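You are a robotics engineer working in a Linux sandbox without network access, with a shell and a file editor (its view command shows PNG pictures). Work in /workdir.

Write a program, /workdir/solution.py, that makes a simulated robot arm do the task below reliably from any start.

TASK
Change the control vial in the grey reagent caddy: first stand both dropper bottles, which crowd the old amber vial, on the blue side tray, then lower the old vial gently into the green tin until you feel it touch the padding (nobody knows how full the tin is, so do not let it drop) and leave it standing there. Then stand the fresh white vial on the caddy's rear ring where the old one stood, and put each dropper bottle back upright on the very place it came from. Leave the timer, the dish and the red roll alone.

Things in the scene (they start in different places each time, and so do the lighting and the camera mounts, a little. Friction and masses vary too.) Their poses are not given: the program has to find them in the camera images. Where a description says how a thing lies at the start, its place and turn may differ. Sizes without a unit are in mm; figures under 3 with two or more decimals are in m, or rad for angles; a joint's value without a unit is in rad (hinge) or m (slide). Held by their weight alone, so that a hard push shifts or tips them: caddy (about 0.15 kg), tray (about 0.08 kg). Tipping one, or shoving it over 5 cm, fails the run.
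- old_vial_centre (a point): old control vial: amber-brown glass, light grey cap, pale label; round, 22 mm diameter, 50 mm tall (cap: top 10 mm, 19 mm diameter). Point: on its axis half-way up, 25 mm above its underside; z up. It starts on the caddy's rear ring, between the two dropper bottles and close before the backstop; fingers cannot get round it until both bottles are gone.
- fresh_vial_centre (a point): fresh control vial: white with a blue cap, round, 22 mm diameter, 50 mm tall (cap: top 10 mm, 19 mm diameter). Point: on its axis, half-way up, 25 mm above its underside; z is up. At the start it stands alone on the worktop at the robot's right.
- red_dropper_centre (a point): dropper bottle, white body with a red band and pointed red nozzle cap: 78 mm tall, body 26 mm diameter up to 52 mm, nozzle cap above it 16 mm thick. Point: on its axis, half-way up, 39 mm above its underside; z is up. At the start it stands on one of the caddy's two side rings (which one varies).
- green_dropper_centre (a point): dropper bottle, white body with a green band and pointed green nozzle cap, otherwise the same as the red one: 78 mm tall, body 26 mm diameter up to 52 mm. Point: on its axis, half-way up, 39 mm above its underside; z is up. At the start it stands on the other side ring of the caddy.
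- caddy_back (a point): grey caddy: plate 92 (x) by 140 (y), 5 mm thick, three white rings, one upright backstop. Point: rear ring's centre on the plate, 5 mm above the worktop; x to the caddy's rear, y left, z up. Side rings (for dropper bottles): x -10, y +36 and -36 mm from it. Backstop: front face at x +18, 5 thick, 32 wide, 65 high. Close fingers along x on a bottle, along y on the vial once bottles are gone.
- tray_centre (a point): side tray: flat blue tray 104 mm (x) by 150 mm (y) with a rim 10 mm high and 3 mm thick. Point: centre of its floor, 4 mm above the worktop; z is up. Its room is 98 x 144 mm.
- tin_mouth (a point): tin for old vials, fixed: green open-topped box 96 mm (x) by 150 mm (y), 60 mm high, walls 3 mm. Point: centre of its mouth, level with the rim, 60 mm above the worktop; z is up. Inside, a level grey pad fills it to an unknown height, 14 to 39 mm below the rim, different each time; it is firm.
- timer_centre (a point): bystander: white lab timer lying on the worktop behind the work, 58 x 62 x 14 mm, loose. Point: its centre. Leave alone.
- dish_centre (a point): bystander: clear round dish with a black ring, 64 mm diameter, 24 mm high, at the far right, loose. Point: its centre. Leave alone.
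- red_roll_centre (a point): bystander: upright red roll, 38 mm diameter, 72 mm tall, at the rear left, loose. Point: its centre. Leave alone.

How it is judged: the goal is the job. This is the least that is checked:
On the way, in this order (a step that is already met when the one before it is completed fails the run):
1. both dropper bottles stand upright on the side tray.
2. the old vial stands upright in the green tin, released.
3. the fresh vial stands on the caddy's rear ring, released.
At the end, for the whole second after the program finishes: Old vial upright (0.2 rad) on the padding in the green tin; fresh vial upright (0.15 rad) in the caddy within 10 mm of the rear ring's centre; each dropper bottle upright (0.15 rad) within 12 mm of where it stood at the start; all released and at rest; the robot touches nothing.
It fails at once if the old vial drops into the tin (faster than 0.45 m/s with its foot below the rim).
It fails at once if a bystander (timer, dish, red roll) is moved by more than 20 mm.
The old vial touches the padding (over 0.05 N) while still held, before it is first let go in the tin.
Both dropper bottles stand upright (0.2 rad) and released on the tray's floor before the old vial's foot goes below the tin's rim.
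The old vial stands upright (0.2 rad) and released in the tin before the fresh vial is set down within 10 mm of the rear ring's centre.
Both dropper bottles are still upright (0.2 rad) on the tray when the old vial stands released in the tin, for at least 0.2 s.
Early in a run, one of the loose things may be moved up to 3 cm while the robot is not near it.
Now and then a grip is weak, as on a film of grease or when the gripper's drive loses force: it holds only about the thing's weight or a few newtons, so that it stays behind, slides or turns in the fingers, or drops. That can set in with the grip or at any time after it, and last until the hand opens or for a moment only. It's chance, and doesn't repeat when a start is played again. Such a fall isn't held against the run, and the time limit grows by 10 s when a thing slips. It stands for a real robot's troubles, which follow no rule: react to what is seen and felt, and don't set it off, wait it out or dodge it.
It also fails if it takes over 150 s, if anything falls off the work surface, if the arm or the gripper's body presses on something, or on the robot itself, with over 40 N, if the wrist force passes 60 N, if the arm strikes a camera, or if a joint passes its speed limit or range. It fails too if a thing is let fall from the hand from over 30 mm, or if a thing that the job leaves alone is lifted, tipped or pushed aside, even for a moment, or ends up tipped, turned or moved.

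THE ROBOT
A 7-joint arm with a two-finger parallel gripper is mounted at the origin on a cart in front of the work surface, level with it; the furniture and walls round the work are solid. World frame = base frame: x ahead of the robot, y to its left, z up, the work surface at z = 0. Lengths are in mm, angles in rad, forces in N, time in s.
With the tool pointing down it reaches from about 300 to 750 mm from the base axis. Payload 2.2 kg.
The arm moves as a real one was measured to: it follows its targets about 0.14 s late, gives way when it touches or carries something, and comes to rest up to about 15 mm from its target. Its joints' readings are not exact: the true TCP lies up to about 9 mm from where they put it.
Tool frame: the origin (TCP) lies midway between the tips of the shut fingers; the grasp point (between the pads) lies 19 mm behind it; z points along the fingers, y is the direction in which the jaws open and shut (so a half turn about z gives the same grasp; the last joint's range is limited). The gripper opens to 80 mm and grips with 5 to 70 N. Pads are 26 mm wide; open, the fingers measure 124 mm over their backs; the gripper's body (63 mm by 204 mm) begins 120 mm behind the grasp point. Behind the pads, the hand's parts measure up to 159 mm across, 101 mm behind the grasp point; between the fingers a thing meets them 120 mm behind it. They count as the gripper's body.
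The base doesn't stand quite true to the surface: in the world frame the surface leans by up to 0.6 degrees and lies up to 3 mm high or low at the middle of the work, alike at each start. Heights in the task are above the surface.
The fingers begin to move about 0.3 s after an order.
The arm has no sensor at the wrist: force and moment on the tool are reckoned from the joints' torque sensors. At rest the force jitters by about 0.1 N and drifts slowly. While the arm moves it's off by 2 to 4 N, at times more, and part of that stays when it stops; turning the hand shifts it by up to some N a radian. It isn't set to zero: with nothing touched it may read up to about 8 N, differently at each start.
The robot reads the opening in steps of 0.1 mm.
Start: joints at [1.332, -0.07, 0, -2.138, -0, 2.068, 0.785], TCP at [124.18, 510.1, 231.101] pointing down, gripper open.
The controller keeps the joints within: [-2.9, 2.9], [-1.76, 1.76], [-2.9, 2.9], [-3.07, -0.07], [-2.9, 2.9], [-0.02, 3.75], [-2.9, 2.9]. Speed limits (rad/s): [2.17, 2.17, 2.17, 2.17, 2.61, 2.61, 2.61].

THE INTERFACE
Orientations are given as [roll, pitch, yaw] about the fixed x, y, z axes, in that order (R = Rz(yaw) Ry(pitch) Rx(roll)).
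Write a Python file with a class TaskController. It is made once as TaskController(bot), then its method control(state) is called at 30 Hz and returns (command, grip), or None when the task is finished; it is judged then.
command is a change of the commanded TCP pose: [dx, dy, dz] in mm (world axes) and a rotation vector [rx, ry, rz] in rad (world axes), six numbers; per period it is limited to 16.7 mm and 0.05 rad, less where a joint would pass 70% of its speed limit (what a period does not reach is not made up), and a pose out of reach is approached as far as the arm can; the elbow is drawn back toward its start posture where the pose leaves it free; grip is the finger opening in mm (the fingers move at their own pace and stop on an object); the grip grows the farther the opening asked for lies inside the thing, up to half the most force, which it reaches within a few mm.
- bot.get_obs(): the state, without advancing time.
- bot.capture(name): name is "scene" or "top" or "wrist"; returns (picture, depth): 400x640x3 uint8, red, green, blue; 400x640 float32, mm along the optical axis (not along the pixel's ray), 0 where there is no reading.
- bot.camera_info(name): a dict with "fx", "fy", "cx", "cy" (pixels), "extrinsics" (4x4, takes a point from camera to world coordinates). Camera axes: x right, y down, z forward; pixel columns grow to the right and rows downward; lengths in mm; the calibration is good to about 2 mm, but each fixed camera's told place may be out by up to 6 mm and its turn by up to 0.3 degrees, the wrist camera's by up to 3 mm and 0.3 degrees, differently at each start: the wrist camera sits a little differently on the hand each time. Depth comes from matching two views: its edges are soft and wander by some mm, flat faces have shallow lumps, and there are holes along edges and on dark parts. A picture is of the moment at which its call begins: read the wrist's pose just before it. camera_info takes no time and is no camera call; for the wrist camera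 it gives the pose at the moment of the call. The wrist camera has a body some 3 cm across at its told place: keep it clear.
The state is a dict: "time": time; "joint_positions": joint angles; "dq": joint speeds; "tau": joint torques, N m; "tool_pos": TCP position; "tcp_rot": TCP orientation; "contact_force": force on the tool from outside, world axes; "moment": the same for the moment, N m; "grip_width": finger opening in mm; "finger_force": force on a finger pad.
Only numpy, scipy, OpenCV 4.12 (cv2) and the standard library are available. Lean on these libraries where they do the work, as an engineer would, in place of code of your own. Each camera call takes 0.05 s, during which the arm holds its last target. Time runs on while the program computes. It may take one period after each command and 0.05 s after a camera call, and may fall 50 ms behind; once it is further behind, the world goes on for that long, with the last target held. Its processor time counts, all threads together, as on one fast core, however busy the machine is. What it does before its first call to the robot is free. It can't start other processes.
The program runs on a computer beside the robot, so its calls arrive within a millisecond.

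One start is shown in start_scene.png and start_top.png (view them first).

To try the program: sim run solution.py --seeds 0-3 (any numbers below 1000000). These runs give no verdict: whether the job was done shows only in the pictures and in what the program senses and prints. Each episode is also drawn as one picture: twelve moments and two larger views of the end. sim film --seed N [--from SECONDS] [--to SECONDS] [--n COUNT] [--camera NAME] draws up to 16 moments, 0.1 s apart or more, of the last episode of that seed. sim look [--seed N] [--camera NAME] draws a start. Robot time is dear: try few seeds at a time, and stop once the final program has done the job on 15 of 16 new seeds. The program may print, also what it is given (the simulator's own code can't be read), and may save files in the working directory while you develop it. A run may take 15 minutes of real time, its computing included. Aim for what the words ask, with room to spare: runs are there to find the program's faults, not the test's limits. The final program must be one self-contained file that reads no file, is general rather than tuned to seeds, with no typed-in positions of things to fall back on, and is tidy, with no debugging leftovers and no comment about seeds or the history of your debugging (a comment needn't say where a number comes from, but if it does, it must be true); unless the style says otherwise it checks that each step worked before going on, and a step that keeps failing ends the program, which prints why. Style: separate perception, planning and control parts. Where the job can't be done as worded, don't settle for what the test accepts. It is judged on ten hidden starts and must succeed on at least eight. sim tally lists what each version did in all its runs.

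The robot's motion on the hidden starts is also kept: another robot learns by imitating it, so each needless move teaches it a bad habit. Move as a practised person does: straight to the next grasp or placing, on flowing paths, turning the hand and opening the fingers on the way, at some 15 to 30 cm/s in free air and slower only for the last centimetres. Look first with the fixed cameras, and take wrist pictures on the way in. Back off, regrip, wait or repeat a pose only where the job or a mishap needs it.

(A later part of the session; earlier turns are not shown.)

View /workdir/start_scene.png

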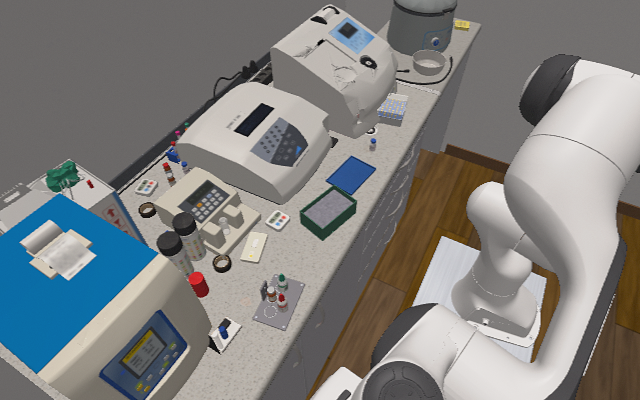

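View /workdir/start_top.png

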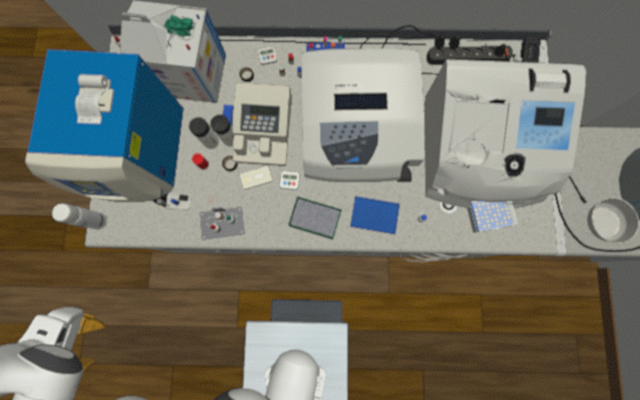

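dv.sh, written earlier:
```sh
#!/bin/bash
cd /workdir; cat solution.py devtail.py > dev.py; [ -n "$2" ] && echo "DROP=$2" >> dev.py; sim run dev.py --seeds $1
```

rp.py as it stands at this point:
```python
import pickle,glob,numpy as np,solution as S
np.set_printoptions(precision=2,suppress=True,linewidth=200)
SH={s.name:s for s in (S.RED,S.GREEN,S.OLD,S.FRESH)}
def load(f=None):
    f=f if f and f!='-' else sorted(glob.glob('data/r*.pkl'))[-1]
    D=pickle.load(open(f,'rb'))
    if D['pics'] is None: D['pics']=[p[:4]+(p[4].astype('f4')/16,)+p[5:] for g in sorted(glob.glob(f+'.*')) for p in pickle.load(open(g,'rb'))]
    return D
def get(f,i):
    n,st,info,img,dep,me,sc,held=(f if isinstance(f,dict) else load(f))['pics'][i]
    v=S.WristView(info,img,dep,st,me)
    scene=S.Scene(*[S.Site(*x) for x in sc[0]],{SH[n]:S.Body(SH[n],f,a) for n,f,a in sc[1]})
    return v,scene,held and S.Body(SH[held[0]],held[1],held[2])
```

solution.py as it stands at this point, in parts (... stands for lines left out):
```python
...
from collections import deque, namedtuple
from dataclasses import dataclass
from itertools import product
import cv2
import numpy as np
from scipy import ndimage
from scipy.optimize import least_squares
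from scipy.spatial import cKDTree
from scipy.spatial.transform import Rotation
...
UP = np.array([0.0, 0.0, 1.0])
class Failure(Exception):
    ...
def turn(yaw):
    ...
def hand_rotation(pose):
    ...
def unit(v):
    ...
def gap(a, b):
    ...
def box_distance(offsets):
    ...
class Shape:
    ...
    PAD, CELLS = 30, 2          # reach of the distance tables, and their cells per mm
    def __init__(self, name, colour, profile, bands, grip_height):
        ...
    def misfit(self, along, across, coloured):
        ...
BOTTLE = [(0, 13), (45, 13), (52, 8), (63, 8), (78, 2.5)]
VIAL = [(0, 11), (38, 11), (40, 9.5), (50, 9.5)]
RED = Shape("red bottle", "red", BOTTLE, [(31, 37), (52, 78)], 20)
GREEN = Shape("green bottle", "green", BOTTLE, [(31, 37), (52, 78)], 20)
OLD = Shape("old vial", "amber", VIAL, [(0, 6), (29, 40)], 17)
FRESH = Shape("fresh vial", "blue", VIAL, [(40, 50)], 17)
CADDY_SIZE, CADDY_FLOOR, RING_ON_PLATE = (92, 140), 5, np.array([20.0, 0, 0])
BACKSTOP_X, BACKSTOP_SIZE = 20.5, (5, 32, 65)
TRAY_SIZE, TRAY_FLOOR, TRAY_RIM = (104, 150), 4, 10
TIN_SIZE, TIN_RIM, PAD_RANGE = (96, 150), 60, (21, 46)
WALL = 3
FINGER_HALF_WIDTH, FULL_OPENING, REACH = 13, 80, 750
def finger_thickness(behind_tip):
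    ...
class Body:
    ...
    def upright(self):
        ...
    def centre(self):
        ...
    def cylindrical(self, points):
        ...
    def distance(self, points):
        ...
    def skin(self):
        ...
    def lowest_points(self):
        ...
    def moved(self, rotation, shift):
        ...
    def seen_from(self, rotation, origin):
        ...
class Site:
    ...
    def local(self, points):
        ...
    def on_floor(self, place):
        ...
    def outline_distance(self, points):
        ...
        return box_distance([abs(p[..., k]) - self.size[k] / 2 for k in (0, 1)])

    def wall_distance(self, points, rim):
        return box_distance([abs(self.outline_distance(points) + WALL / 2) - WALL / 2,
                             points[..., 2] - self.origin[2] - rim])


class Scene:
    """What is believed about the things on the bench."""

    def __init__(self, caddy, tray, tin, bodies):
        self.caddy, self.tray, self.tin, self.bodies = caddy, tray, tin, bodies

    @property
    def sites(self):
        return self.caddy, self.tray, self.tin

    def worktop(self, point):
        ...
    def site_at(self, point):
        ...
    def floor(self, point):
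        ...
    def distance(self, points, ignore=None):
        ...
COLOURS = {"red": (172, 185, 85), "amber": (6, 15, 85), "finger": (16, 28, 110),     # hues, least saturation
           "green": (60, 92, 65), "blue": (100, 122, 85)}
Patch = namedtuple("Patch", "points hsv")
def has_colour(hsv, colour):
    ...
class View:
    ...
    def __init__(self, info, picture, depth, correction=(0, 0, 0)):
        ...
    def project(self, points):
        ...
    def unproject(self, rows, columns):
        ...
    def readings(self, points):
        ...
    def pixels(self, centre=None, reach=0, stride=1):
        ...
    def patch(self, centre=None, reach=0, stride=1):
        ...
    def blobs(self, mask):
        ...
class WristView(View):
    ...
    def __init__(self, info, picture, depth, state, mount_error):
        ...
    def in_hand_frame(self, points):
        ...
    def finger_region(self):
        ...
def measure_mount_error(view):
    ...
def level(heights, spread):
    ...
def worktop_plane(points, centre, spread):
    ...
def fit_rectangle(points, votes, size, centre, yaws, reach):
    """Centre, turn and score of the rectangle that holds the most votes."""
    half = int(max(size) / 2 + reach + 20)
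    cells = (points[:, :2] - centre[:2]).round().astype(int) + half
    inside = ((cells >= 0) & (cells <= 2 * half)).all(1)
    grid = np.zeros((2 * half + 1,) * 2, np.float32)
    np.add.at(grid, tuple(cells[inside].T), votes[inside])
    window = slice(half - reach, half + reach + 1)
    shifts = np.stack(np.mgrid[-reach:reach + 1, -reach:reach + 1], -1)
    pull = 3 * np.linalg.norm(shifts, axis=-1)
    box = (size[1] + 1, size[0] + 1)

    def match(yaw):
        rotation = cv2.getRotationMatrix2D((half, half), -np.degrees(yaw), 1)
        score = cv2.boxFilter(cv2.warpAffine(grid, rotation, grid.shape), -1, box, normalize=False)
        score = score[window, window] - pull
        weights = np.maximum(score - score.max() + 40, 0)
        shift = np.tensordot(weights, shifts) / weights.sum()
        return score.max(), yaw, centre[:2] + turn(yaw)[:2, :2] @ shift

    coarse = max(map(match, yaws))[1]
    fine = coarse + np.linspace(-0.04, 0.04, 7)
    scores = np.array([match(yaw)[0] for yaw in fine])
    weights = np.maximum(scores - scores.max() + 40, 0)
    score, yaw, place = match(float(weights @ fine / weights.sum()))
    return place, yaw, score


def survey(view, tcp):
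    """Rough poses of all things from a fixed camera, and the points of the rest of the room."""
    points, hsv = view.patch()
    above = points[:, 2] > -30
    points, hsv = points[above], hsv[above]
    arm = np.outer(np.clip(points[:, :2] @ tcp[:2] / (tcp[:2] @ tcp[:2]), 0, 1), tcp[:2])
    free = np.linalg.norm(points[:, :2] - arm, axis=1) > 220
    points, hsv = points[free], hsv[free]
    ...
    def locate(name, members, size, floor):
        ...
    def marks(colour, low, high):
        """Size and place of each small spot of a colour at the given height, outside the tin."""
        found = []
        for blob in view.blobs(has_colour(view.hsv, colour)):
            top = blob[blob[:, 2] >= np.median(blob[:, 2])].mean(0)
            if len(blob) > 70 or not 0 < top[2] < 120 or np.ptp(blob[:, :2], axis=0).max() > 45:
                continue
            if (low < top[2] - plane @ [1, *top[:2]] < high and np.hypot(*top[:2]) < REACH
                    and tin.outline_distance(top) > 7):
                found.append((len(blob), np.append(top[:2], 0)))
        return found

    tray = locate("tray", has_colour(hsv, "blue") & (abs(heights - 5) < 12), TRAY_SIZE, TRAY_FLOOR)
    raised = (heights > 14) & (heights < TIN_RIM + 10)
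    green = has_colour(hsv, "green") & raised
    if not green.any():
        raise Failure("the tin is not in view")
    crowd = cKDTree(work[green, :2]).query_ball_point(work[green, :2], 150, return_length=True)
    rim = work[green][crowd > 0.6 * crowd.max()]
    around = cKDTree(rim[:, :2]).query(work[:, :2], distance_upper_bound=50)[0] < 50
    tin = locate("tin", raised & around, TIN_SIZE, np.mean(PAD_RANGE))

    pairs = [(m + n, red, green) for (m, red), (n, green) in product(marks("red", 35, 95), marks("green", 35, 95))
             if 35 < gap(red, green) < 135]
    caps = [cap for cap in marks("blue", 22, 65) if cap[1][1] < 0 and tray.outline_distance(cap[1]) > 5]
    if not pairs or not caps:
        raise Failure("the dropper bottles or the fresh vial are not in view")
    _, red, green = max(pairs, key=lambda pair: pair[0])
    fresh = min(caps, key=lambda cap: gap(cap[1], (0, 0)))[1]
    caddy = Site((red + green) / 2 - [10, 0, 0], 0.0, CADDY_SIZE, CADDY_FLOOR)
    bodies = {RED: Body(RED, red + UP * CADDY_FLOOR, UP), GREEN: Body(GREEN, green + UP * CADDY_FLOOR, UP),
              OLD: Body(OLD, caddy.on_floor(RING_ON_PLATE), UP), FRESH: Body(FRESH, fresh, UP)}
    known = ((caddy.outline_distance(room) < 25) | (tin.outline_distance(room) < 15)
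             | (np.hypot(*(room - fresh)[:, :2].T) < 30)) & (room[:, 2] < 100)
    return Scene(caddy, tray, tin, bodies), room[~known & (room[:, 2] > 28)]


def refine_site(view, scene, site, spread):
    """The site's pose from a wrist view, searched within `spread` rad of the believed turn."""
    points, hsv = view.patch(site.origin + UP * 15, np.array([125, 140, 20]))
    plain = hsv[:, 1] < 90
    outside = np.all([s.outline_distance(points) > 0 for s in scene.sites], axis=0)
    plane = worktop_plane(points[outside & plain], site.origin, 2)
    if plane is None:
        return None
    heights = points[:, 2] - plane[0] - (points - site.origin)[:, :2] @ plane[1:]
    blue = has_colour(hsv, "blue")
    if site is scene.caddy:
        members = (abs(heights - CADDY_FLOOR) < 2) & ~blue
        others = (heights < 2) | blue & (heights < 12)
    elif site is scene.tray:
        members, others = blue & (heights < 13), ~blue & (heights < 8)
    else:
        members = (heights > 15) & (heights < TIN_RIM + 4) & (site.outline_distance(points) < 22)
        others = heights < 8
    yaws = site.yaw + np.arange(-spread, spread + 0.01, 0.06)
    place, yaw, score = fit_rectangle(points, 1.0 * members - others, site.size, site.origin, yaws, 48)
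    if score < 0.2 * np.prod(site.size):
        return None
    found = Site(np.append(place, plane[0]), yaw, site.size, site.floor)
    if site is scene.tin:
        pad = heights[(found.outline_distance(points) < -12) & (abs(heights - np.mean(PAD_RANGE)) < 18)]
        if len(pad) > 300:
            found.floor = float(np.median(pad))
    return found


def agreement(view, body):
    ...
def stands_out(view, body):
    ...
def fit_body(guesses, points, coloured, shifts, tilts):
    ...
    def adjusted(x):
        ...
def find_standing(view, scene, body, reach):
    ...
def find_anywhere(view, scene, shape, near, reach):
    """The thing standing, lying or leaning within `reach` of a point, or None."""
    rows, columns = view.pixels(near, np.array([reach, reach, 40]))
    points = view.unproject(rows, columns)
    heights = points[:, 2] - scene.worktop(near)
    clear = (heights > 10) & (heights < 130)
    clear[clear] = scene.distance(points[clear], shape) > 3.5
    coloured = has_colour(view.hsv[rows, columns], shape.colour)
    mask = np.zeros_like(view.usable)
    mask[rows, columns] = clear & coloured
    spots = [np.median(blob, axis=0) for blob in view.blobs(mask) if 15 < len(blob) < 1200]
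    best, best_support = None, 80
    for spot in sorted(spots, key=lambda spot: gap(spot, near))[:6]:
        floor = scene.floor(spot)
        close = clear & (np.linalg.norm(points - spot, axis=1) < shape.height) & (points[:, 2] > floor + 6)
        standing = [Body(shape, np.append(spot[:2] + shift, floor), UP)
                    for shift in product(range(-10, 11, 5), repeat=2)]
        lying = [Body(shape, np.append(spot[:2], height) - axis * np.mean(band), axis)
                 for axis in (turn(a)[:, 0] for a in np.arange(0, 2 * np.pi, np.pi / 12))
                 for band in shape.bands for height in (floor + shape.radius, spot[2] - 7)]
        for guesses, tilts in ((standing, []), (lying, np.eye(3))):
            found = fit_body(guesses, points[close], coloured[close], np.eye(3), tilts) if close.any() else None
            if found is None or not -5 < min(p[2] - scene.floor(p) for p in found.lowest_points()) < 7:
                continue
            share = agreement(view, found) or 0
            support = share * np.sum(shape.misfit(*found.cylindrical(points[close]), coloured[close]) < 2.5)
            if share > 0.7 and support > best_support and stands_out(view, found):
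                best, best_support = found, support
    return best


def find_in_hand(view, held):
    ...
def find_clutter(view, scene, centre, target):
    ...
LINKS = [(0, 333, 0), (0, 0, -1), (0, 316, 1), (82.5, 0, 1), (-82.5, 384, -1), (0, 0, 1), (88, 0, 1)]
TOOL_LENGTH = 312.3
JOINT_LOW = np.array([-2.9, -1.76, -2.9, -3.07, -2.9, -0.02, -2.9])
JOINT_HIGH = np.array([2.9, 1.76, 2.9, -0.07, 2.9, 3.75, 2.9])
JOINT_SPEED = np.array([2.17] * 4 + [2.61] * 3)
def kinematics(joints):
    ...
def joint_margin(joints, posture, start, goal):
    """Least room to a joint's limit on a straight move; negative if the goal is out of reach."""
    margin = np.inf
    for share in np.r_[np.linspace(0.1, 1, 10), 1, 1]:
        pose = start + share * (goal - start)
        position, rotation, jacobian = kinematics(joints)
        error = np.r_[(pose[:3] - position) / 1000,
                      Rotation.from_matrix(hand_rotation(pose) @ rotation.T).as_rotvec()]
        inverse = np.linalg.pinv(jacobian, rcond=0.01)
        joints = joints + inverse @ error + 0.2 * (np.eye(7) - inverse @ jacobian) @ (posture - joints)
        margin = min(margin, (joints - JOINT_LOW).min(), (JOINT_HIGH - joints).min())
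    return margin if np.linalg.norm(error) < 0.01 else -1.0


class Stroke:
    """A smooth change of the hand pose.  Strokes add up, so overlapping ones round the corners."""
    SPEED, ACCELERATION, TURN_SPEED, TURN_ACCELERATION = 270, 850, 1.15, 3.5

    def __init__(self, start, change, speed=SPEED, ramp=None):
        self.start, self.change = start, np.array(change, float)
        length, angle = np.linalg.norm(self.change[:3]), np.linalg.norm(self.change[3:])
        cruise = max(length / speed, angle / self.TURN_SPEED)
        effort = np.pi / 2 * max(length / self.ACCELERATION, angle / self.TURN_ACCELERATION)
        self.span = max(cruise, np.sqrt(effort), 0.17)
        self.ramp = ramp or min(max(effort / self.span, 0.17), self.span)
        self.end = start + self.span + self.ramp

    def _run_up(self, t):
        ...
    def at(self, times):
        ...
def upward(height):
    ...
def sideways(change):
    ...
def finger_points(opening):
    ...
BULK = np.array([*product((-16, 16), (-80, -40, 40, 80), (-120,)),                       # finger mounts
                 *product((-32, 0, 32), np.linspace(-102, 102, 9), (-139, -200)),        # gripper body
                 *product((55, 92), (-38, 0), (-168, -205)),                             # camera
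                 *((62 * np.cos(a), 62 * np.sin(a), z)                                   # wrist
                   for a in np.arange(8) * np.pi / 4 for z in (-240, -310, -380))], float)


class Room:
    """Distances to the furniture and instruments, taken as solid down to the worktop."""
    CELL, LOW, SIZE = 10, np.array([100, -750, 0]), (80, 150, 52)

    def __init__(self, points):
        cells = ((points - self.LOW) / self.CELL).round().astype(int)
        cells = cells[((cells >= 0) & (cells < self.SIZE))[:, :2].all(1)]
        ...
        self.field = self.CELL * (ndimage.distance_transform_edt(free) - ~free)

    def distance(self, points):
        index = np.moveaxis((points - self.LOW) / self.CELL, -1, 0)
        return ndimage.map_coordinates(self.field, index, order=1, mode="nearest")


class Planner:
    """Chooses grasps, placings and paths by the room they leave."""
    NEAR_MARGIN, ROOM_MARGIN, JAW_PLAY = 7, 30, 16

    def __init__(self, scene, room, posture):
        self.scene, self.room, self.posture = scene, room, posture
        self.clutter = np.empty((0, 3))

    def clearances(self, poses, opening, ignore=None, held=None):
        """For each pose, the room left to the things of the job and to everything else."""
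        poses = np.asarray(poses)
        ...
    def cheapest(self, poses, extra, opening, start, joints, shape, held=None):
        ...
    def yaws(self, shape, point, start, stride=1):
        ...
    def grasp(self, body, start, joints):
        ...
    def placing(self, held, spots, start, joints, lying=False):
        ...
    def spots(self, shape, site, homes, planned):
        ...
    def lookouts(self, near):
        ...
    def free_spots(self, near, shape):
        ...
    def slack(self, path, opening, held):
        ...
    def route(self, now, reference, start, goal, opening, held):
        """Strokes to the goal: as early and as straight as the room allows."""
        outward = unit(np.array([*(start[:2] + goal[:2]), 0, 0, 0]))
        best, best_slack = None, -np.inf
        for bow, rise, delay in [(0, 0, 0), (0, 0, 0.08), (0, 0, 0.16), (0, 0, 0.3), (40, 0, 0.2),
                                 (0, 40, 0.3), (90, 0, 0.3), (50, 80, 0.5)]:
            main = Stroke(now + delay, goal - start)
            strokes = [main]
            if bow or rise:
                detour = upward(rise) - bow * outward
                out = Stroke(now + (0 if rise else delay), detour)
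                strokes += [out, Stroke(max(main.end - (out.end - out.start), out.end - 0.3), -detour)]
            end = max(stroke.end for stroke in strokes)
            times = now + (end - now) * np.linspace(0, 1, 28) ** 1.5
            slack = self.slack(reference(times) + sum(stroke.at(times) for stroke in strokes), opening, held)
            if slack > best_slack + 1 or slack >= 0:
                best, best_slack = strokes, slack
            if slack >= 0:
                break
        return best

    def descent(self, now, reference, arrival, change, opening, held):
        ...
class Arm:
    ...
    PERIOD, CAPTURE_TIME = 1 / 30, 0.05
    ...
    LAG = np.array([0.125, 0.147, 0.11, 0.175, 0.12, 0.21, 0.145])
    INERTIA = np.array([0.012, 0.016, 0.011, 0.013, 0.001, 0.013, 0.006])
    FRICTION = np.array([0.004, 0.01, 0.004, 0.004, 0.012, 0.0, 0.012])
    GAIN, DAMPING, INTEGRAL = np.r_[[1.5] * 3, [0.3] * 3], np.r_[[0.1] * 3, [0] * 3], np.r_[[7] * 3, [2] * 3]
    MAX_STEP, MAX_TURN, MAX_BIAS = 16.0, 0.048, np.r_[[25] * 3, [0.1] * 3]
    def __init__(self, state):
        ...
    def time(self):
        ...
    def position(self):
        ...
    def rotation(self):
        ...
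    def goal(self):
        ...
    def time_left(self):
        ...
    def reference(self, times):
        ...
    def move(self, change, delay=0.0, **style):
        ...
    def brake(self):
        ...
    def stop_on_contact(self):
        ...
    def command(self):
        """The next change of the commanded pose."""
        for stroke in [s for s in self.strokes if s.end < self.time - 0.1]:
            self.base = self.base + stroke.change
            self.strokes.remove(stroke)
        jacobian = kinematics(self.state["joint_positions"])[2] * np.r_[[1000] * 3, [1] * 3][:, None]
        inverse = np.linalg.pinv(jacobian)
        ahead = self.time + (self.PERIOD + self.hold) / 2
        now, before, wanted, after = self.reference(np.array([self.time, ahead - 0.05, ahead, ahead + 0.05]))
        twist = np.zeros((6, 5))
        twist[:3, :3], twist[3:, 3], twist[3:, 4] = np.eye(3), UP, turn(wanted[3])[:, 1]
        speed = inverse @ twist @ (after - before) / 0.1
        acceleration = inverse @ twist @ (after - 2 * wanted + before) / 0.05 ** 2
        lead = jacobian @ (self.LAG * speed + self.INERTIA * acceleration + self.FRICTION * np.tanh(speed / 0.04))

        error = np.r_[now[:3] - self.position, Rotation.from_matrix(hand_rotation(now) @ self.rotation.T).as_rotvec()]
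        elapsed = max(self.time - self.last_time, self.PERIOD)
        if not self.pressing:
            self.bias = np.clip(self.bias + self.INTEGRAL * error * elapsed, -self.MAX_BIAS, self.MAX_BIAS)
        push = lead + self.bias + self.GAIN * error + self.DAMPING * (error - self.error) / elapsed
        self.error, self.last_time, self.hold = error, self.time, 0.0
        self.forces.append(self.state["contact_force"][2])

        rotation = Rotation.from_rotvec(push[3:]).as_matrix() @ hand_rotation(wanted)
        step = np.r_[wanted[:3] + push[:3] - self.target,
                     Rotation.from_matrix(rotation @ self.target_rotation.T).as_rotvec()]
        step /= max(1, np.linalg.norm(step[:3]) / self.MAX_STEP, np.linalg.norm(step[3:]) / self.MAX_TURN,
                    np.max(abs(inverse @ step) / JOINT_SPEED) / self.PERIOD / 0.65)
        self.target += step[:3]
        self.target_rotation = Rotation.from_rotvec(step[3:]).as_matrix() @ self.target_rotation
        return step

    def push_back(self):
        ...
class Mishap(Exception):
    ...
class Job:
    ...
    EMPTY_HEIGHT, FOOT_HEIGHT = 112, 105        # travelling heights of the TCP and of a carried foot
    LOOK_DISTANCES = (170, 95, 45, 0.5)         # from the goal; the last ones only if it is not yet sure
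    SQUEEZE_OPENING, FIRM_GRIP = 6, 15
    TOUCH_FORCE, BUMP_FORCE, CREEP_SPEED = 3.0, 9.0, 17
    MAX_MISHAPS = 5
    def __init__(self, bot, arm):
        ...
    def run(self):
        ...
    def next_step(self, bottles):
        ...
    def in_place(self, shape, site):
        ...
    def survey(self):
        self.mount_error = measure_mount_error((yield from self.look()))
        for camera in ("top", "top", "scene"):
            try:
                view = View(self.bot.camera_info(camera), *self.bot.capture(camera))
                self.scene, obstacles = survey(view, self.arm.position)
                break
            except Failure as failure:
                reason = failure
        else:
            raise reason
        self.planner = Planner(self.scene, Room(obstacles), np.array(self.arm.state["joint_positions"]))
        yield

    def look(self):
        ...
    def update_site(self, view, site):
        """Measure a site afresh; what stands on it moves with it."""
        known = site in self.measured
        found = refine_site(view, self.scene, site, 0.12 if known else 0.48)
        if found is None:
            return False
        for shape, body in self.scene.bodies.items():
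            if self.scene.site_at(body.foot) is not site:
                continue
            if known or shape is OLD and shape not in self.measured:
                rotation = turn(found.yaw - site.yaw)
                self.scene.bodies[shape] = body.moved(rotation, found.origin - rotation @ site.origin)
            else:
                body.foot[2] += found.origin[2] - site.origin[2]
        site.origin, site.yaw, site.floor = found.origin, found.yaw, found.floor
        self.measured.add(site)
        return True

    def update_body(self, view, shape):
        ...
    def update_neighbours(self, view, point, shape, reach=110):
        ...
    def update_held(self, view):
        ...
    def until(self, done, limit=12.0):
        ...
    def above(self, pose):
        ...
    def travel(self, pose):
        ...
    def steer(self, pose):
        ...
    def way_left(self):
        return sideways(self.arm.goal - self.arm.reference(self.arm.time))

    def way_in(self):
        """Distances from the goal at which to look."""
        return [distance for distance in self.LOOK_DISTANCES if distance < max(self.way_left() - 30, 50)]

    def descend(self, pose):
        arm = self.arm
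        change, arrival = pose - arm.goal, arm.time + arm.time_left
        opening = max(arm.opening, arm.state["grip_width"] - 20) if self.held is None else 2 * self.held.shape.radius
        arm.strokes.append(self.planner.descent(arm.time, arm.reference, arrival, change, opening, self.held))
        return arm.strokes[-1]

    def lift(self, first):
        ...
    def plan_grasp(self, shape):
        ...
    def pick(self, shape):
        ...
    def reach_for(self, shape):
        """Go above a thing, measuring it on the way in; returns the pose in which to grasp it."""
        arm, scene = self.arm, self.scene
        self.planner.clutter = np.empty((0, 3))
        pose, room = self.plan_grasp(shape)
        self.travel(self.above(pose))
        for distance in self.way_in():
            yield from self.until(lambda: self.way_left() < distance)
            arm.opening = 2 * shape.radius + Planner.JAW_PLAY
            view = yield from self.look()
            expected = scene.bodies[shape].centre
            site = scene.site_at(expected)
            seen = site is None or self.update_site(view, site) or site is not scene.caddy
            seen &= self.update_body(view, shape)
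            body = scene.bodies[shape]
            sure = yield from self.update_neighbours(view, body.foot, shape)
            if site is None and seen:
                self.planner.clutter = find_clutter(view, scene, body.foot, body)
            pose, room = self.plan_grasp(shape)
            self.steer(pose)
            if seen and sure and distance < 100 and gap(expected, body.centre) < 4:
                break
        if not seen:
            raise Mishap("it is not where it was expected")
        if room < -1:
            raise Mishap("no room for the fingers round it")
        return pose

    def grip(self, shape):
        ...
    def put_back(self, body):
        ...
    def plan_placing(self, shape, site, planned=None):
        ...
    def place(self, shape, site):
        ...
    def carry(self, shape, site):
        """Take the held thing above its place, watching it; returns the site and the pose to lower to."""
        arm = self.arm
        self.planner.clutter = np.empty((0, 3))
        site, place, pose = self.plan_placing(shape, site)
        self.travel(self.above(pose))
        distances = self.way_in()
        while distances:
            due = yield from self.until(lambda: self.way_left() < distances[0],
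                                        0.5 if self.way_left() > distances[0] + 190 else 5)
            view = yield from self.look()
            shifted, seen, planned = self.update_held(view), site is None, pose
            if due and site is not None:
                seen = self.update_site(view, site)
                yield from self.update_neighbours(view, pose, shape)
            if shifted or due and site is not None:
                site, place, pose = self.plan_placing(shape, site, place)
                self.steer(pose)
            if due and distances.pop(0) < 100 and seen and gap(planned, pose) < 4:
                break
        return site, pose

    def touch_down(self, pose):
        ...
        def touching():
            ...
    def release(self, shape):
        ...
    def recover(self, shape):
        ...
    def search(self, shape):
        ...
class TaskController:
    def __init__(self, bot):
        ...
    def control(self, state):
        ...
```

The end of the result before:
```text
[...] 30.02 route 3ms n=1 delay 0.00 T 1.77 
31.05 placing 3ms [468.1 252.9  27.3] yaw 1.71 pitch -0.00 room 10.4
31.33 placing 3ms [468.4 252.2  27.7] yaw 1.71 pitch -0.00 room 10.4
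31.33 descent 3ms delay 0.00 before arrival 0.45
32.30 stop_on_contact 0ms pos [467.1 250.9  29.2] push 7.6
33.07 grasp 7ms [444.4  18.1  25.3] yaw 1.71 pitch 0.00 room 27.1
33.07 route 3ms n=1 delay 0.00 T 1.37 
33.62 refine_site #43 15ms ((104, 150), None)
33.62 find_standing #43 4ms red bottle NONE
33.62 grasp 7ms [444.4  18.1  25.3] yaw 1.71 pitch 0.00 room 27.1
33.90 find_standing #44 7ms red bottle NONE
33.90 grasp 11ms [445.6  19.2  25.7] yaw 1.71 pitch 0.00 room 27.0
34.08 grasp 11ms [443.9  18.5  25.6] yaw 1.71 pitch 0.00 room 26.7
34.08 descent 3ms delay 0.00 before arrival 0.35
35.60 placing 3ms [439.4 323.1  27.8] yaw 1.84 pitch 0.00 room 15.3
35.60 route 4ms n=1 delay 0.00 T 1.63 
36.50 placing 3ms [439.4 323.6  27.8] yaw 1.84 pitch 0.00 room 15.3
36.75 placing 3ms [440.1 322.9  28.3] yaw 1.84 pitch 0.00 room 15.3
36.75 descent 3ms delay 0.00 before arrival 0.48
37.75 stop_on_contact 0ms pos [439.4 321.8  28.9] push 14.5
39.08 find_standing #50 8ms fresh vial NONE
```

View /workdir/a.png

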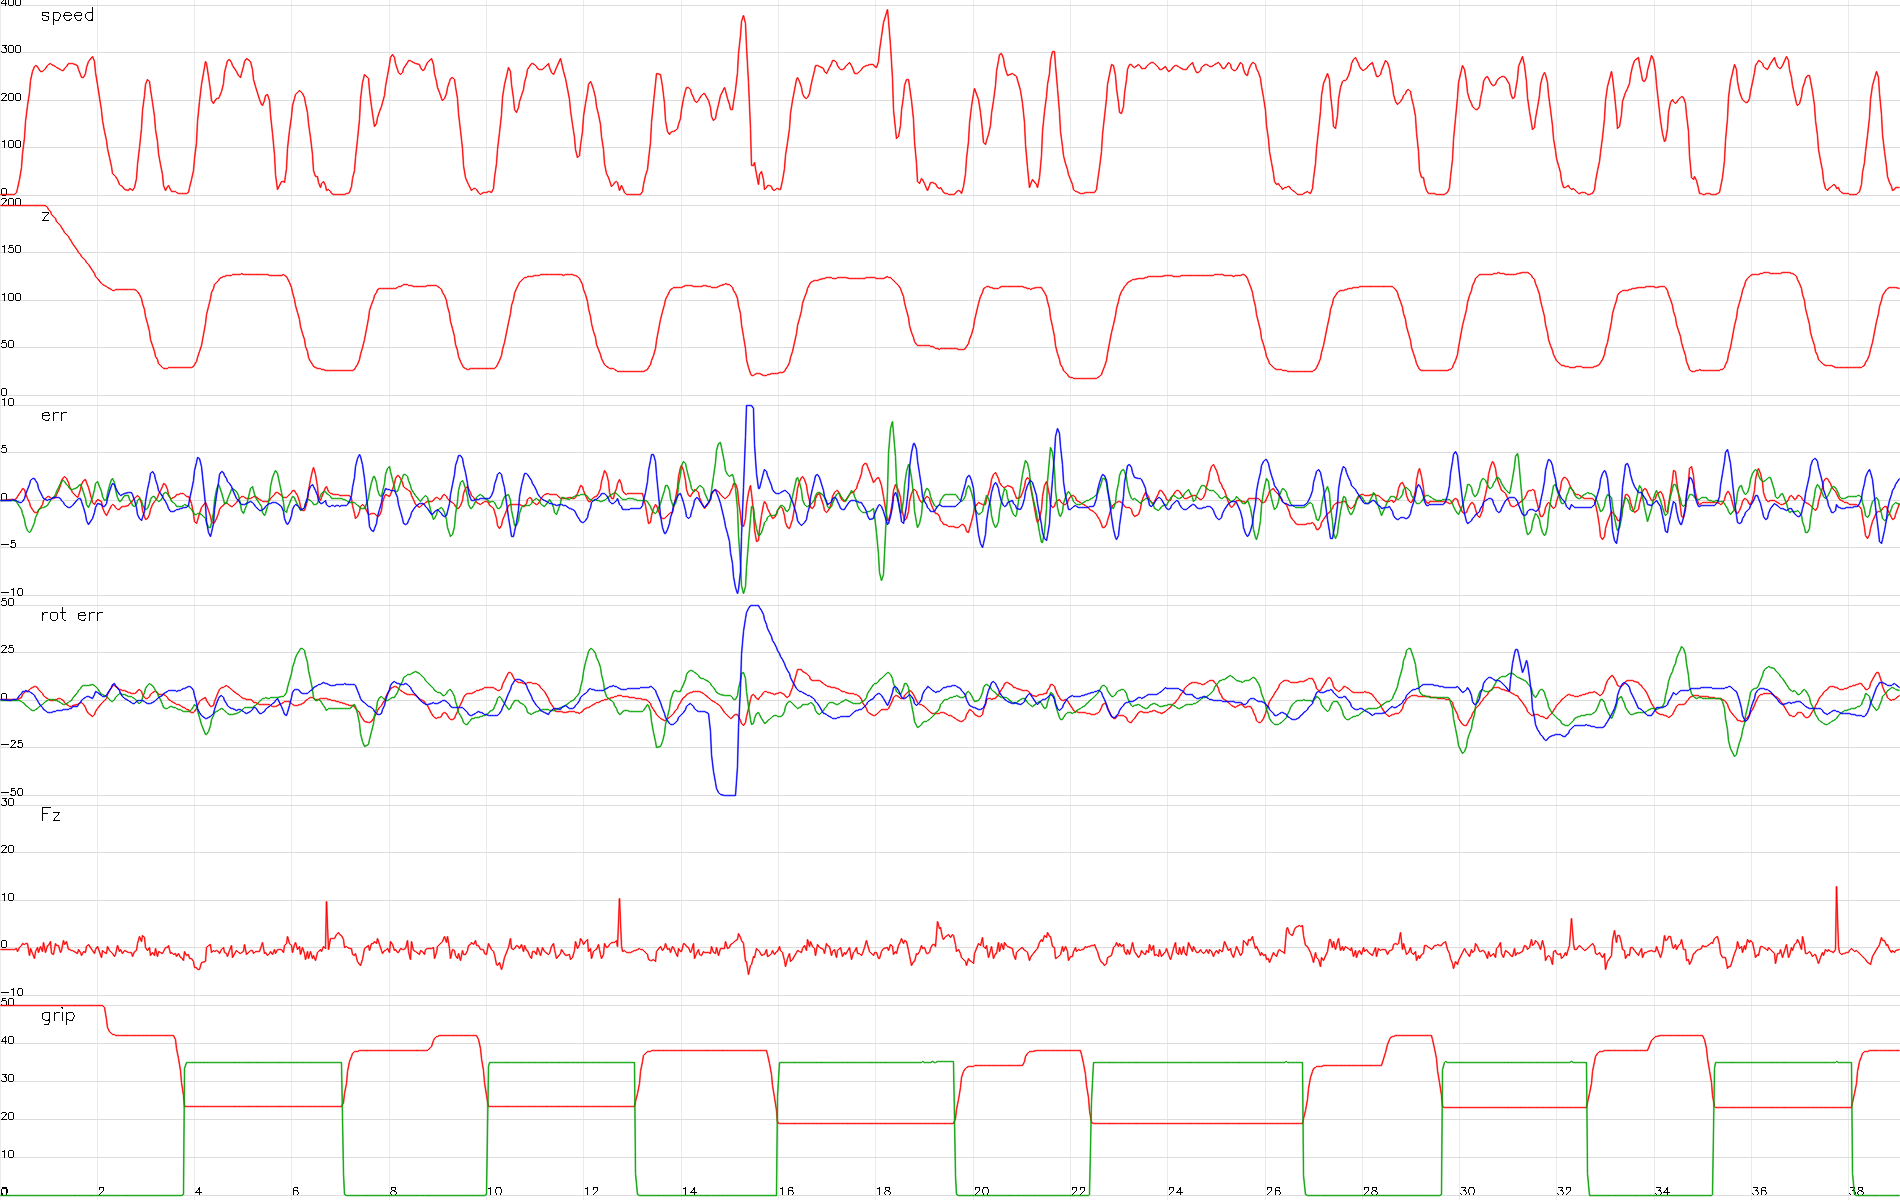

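```bash
cd /workdir; python3 - <<'E'
exec(open('ed.py').read())
# the last joint turns by the hand's yaw less the base's swing
rep("def __init__(self, start, change, speed=SPEED, ramp=None):","def __init__(self, start, change, speed=SPEED, base_swing=0.0):")
rep("cruise = max(length / speed, angle / self.TURN_SPEED)","cruise = max(length / speed, max(angle, abs(self.change[3] - base_swing)) / self.TURN_SPEED)")
rep("self.ramp = ramp or min(","self.ramp = min(")
rep("main = Stroke(now + delay, goal - start)","main = Stroke(now + delay, goal - start, base_swing=swing)")
rep("        best, best_slack = None, -np.inf\n","        swing = np.arctan2(goal[1], goal[0]) - np.arctan2(start[1], start[0])\n        best, best_slack = None, -np.inf\n")
rep("270, 850, 1.15, 3.5","270, 850, 1.1, 3.5")
between("        step /= max(1, np.linalg.norm(step[:3])","        self.target += step[:3]",'''        # The arm drops what exceeds its limits, so the excess is kept for later, the turn's first.
        step[:3] /= max(1, np.linalg.norm(step[:3]) / self.MAX_STEP)
        step[3:] /= max(1, np.linalg.norm(step[3:]) / self.MAX_TURN)
        allowed = 0.66 * JOINT_SPEED * self.PERIOD
        step[5] /= np.clip(abs(inverse @ step)[6] / allowed[6], 1, 2) ** 2
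        step /= max(1, np.max(abs(inverse @ step) / allowed))
''')
rep("    np.add.at(grid, tuple(cells[inside].T), votes[inside])\n","")
rep("    grid = np.zeros((2 * half + 1,) * 2, np.float32)\n","    side = 2 * half + 1\n    grid = np.bincount(cells[inside] @ [side, 1], votes[inside], side ** 2).reshape(side, side).astype(np.float32)\n")
rep('''    points, hsv = view.patch(site.origin + UP * 15, np.array([125, 140, 20]))
    plain = hsv[:, 1] < 90
    outside = np.all([s.outline_distance(points) > 0 for s in scene.sites], axis=0)
    plane = worktop_plane(points[outside & plain], site.origin, 2)
''','''    stride = 1 if site is scene.caddy else 2
    points, hsv = view.patch(site.origin + UP * 15, np.array([115, 130, 20]), stride)
    plain = points[hsv[:, 1] < 90][::5 // stride ** 2]
    outside = np.all([other.outline_distance(plain) > 0 for other in scene.sites], axis=0)
    plane = worktop_plane(plain[outside], site.origin, 2)
''')
rep("fit_rectangle(points, 1.0 * members - others, site.size, site.origin, yaws, 48)","fit_rectangle(points, votes, site.size, site.origin, yaws, 48)")
rep("    yaws = site.yaw + np.arange(-spread","    votes = stride ** 2 * (1.0 * members - others)\n    yaws = site.yaw + np.arange(-spread")
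rep("if len(pad) > 300:","if len(pad) > 100:")
rep('''            if due and site is not None:
                seen =''','''            if due and site is not None:
                yield
                seen =''')
rep('''            if due and distances.pop(0) < 100 and seen and gap(planned, pose) < 4:
                break''','''            if due and self.close_enough(distances.pop(0), gap(planned, pose)) and seen:
                break''')
rep("if seen and sure and distance < 100 and gap(expected, body.centre) < 4:","if seen and sure and self.close_enough(distance, gap(expected, body.centre)):")
rep("    def descend(",'''    @staticmethod
    def close_enough(distance, correction):
        """A close look is final; so is one from a little farther off that bears out what was believed."""
        return distance < 50 or distance < 100 and correction < 4

    def descend(''')
rep('''        site.origin, site.yaw, site.floor = found''','''        if site is self.scene.tin and FRESH not in self.measured:
            # The tin is fixed, so its shift is the fixed camera's error.
            self.scene.bodies[FRESH].foot += found.origin - site.origin
        site.origin, site.yaw, site.floor = found''')
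# the room belongs to the scene
i=s.index("class Room:"); j=s.index("class Planner:"); room=s[i:j]; s=s[:i]+s[j:]
rep("class Scene:",room+"class Scene:")
rep('''tin, bodies):
        self.caddy, self.tray, self.tin, self.bodies = caddy, tray, tin, bodies''','''tin, bodies, room):
        self.caddy, self.tray, self.tin, self.bodies, self.room = caddy, tray, tin, bodies, room''')
rep("return Scene(caddy, tray, tin, bodies), room[~known & (room[:, 2] > 28)]","return Scene(caddy, tray, tin, bodies, Room(room[~known & (room[:, 2] > 28)]))")
rep("self.scene, obstacles = survey(","self.scene = survey(");rep("Planner(self.scene, Room(obstacles), ","Planner(self.scene, ")
rep('''scene, room, posture):
        self.scene, self.room, self.posture = scene, room, posture''','''scene, posture):
        self.scene, self.room, self.posture = scene, scene.room, posture''')
rep("Rough poses of all things from a fixed camera, and the points of the rest of the room.","The scene as a fixed camera shows it, good to about a centimetre.")
rep('''if 15 < len(blob) < 1200]
''','''if 15 < len(blob) < 1200]
    spots = [spot for spot in spots if scene.room.distance(np.array([spot - 15 * UP]))[0] > 10]
''')
save()
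r=open('rp.py').read().replace("for n,f,a in sc[1]})","for n,f,a in sc[1]},ROOM)").replace("def load","ROOM=S.Room(np.array([[800.,0,50]]*1))\ndef load");open('rp.py','w').write(r)
E
cat > sm.py <<'E'
import pickle,sys,glob,numpy as np,re
for f in sorted(glob.glob('data/r*.pkl'))[-int(sys.argv[1]):]:
    D=pickle.load(open(f,'rb'));L=D['log'];ev=D['ev']
    t=np.array([l[0]['time'] for l in L]);x=np.array([l[0]['tool_pos'] for l in L]);e=np.array([l[4] for l in L]);low=x[:,2]<85
    v=np.linalg.norm(np.gradient(x,t,axis=0),axis=1);lat=np.hypot(*e[:,:2].T)
    rooms=[float(m.group(1)) for k,z in enumerate(ev) if 'descent' in z for m in [next((re.search(r'room (\S+)',y) for y in ev[k::-1] if 'room' in y))]]
    print(f,'T %.1f vmax %.0f lat<85 %.1f@%.1f ez %.1f stall %.2f'%(t[-1],v.max(),lat[low].max(),t[low][lat[low].argmax()],abs(e[:,2]).max(),((v<40)&(x[:,2]>95)&(t>1)).sum()/30),'rooms',rooms,'detours',[z for z in ev if 'n=3' in z])
    last={}
    for z in ev:
        m=re.search(r'find_standing \S+ \S+ (\w+) \w+ \[.*loc=\[(.*)\]',z)
        if m: last.setdefault(m.group(1),[]).append(np.array(m.group(2).split(),float))
    hm={k:next(iter(v[1:2]+v)) for k,v in last.items()}
    print('    homes',{k:hm[k][:2].tolist() for k in ('red','green','old') if k in hm},'end err',{k:(last[k][-1][:2]-(hm[k][:2] if k!='fresh' else 0)).round(1).tolist() for k in ('red','green','fresh') if k in last})
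E
./dv.sh 2-7 | grep -v drawn; python3 sm.py 6
```

```text
seed 2: ran (39.11 s, 0.26 s of it while the program computed)
  peaks (forces smoothed over 0.04 s; joint_speed as a share of its limit): {'wrist_N': 6.32, 'joint_speed': 0.47}
  printed:
    done after 37.7 s: everything stands in its place
    /workdir/data/r30614219.pkl
seed 3: ran (37.13 s, 0.15 s of it while the program computed)
  peaks (forces smoothed over 0.04 s; joint_speed as a share of its limit): {'wrist_N': 7.21, 'joint_speed': 0.48}
  printed:
    done after 35.8 s: everything stands in its place
    /workdir/data/r30600141.pkl
seed 4: ran (36.79 s, 0.26 s of it while the program computed)
  peaks (forces smoothed over 0.04 s; joint_speed as a share of its limit): {'wrist_N': 8.42, 'joint_speed': 0.48}
  printed:
    done after 35.4 s: everything stands in its place
    /workdir/data/r30598040.pkl
seed 5: ran (38.78 s, 0.2 s of it while the program computed)
  peaks (forces smoothed over 0.04 s; joint_speed as a share of its limit): {'wrist_N': 6.67, 'joint_speed': 0.54}
  printed:
    done after 37.4 s: everything stands in its place
    /workdir/data/r30600291.pkl
seed 6: ran (41.16 s, 0.17 s of it while the program computed)
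  peaks (forces smoothed over 0.04 s; joint_speed as a share of its limit): {'wrist_N': 6.84, 'joint_speed': 0.48}
  printed:
    done after 39.8 s: everything stands in its place
    /workdir/data/r30662815.pkl
seed 7: ran (39.78 s, 0.18 s of it while the program computed)
  peaks (forces smoothed over 0.04 s; joint_speed as a share of its limit): {'wrist_N': 7.06, 'joint_speed': 0.49}
  printed:
    done after 38.4 s: everything stands in its place
    /workdir/data/r30660015.pkl
6 run
data/r30598040.pkl T 35.4 vmax 319 lat<85 4.5@21.6 ez 5.1 stall 0.20 rooms [9.7, 24.6, 7.3, 26.8, 6.2, 30.4, 56.0, 4.0, 10.9, 10.8, 25.0, 7.3] detours []
    homes {'red': [-27.2, -38.3], 'green': [-10.7, 36.4], 'old': [-0.0, 0.7]} end err {'red': [-3.0, -2.6], 'green': [-0.5, -1.2], 'fresh': [0.3, -1.2]}
data/r30600141.pkl T 35.8 vmax 347 lat<85 4.4@20.9 ez 5.5 stall 0.27 rooms [7.1, 26.7, 12.4, 29.5, 6.9, 27.3, 58.9, 3.8, 13.4, 11.9, 22.5, 13.0] detours []
    homes {'red': [-62.0, -230.4], 'green': [-6.6, 41.3], 'old': [0.4, 0.9]} end err {'red': [27.6, 206.6], 'green': [-0.6, -1.0], 'fresh': [2.6, -0.2]}
data/r30600291.pkl T 37.4 vmax 304 lat<85 5.1@20.4 ez 5.3 stall 0.47 rooms [5.7, 25.9, 7.4, 27.5, 5.5, 29.2, 44.1, 4.5, 10.8, 7.8, 26.3, 7.7] detours []
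    homes {'red': [-31.4, -26.0], 'green': [-11.0, 36.3], 'old': [-0.2, 0.7]} end err {'red': [-1.7, 0.2], 'green': [-0.9, 0.5], 'fresh': [-2.0, -2.1]}
data/r30614219.pkl T 37.7 vmax 353 lat<85 7.9@21.3 ez 7.2 stall 0.20 rooms [10.8, 26.9, 14.4, 29.9, 7.0, 25.3, 54.8, 3.6, 11.9, 10.7, 27.4, 15.0] detours []
    homes {'red': [-42.4, 33.4], 'green': [-37.8, -31.2], 'old': [0.9, -1.9]} end err {'red': [-0.1, -1.4], 'green': [-1.9, -0.9], 'fresh': [-0.0, -2.6]}
data/r30660015.pkl T 38.4 vmax 314 lat<85 4.9@25.9 ez 6.0 stall 0.47 rooms [5.5, 29.5, 7.2, 27.7, 35.0, 24.1, 60.0, 4.5, 12.2, 6.7, 26.7, 14.2] detours []
    homes {'red': [-13.8, 43.8], 'green': [-28.7, -32.4], 'old': [-40.7, 15.8]} end err {'red': [-1.1, 1.4], 'green': [-0.9, 0.2], 'fresh': [-1.7, -0.6]}
data/r30662815.pkl T 39.8 vmax 329 lat<85 5.1@3.7 ez 6.3 stall 0.43 rooms [12.2, 21.0, 11.0, 16.3, 9.8, 31.1, 23.9, 3.4, 17.6, 10.6, 15.5, 10.8] detours []
    homes {'red': [-22.8, 34.2], 'green': [-23.8, -30.9], 'old': [-4.0, 0.7]} end err {'red': [-1.9, 1.8], 'green': [-1.3, 1.9], 'fresh': [-2.0, -1.5]}
```

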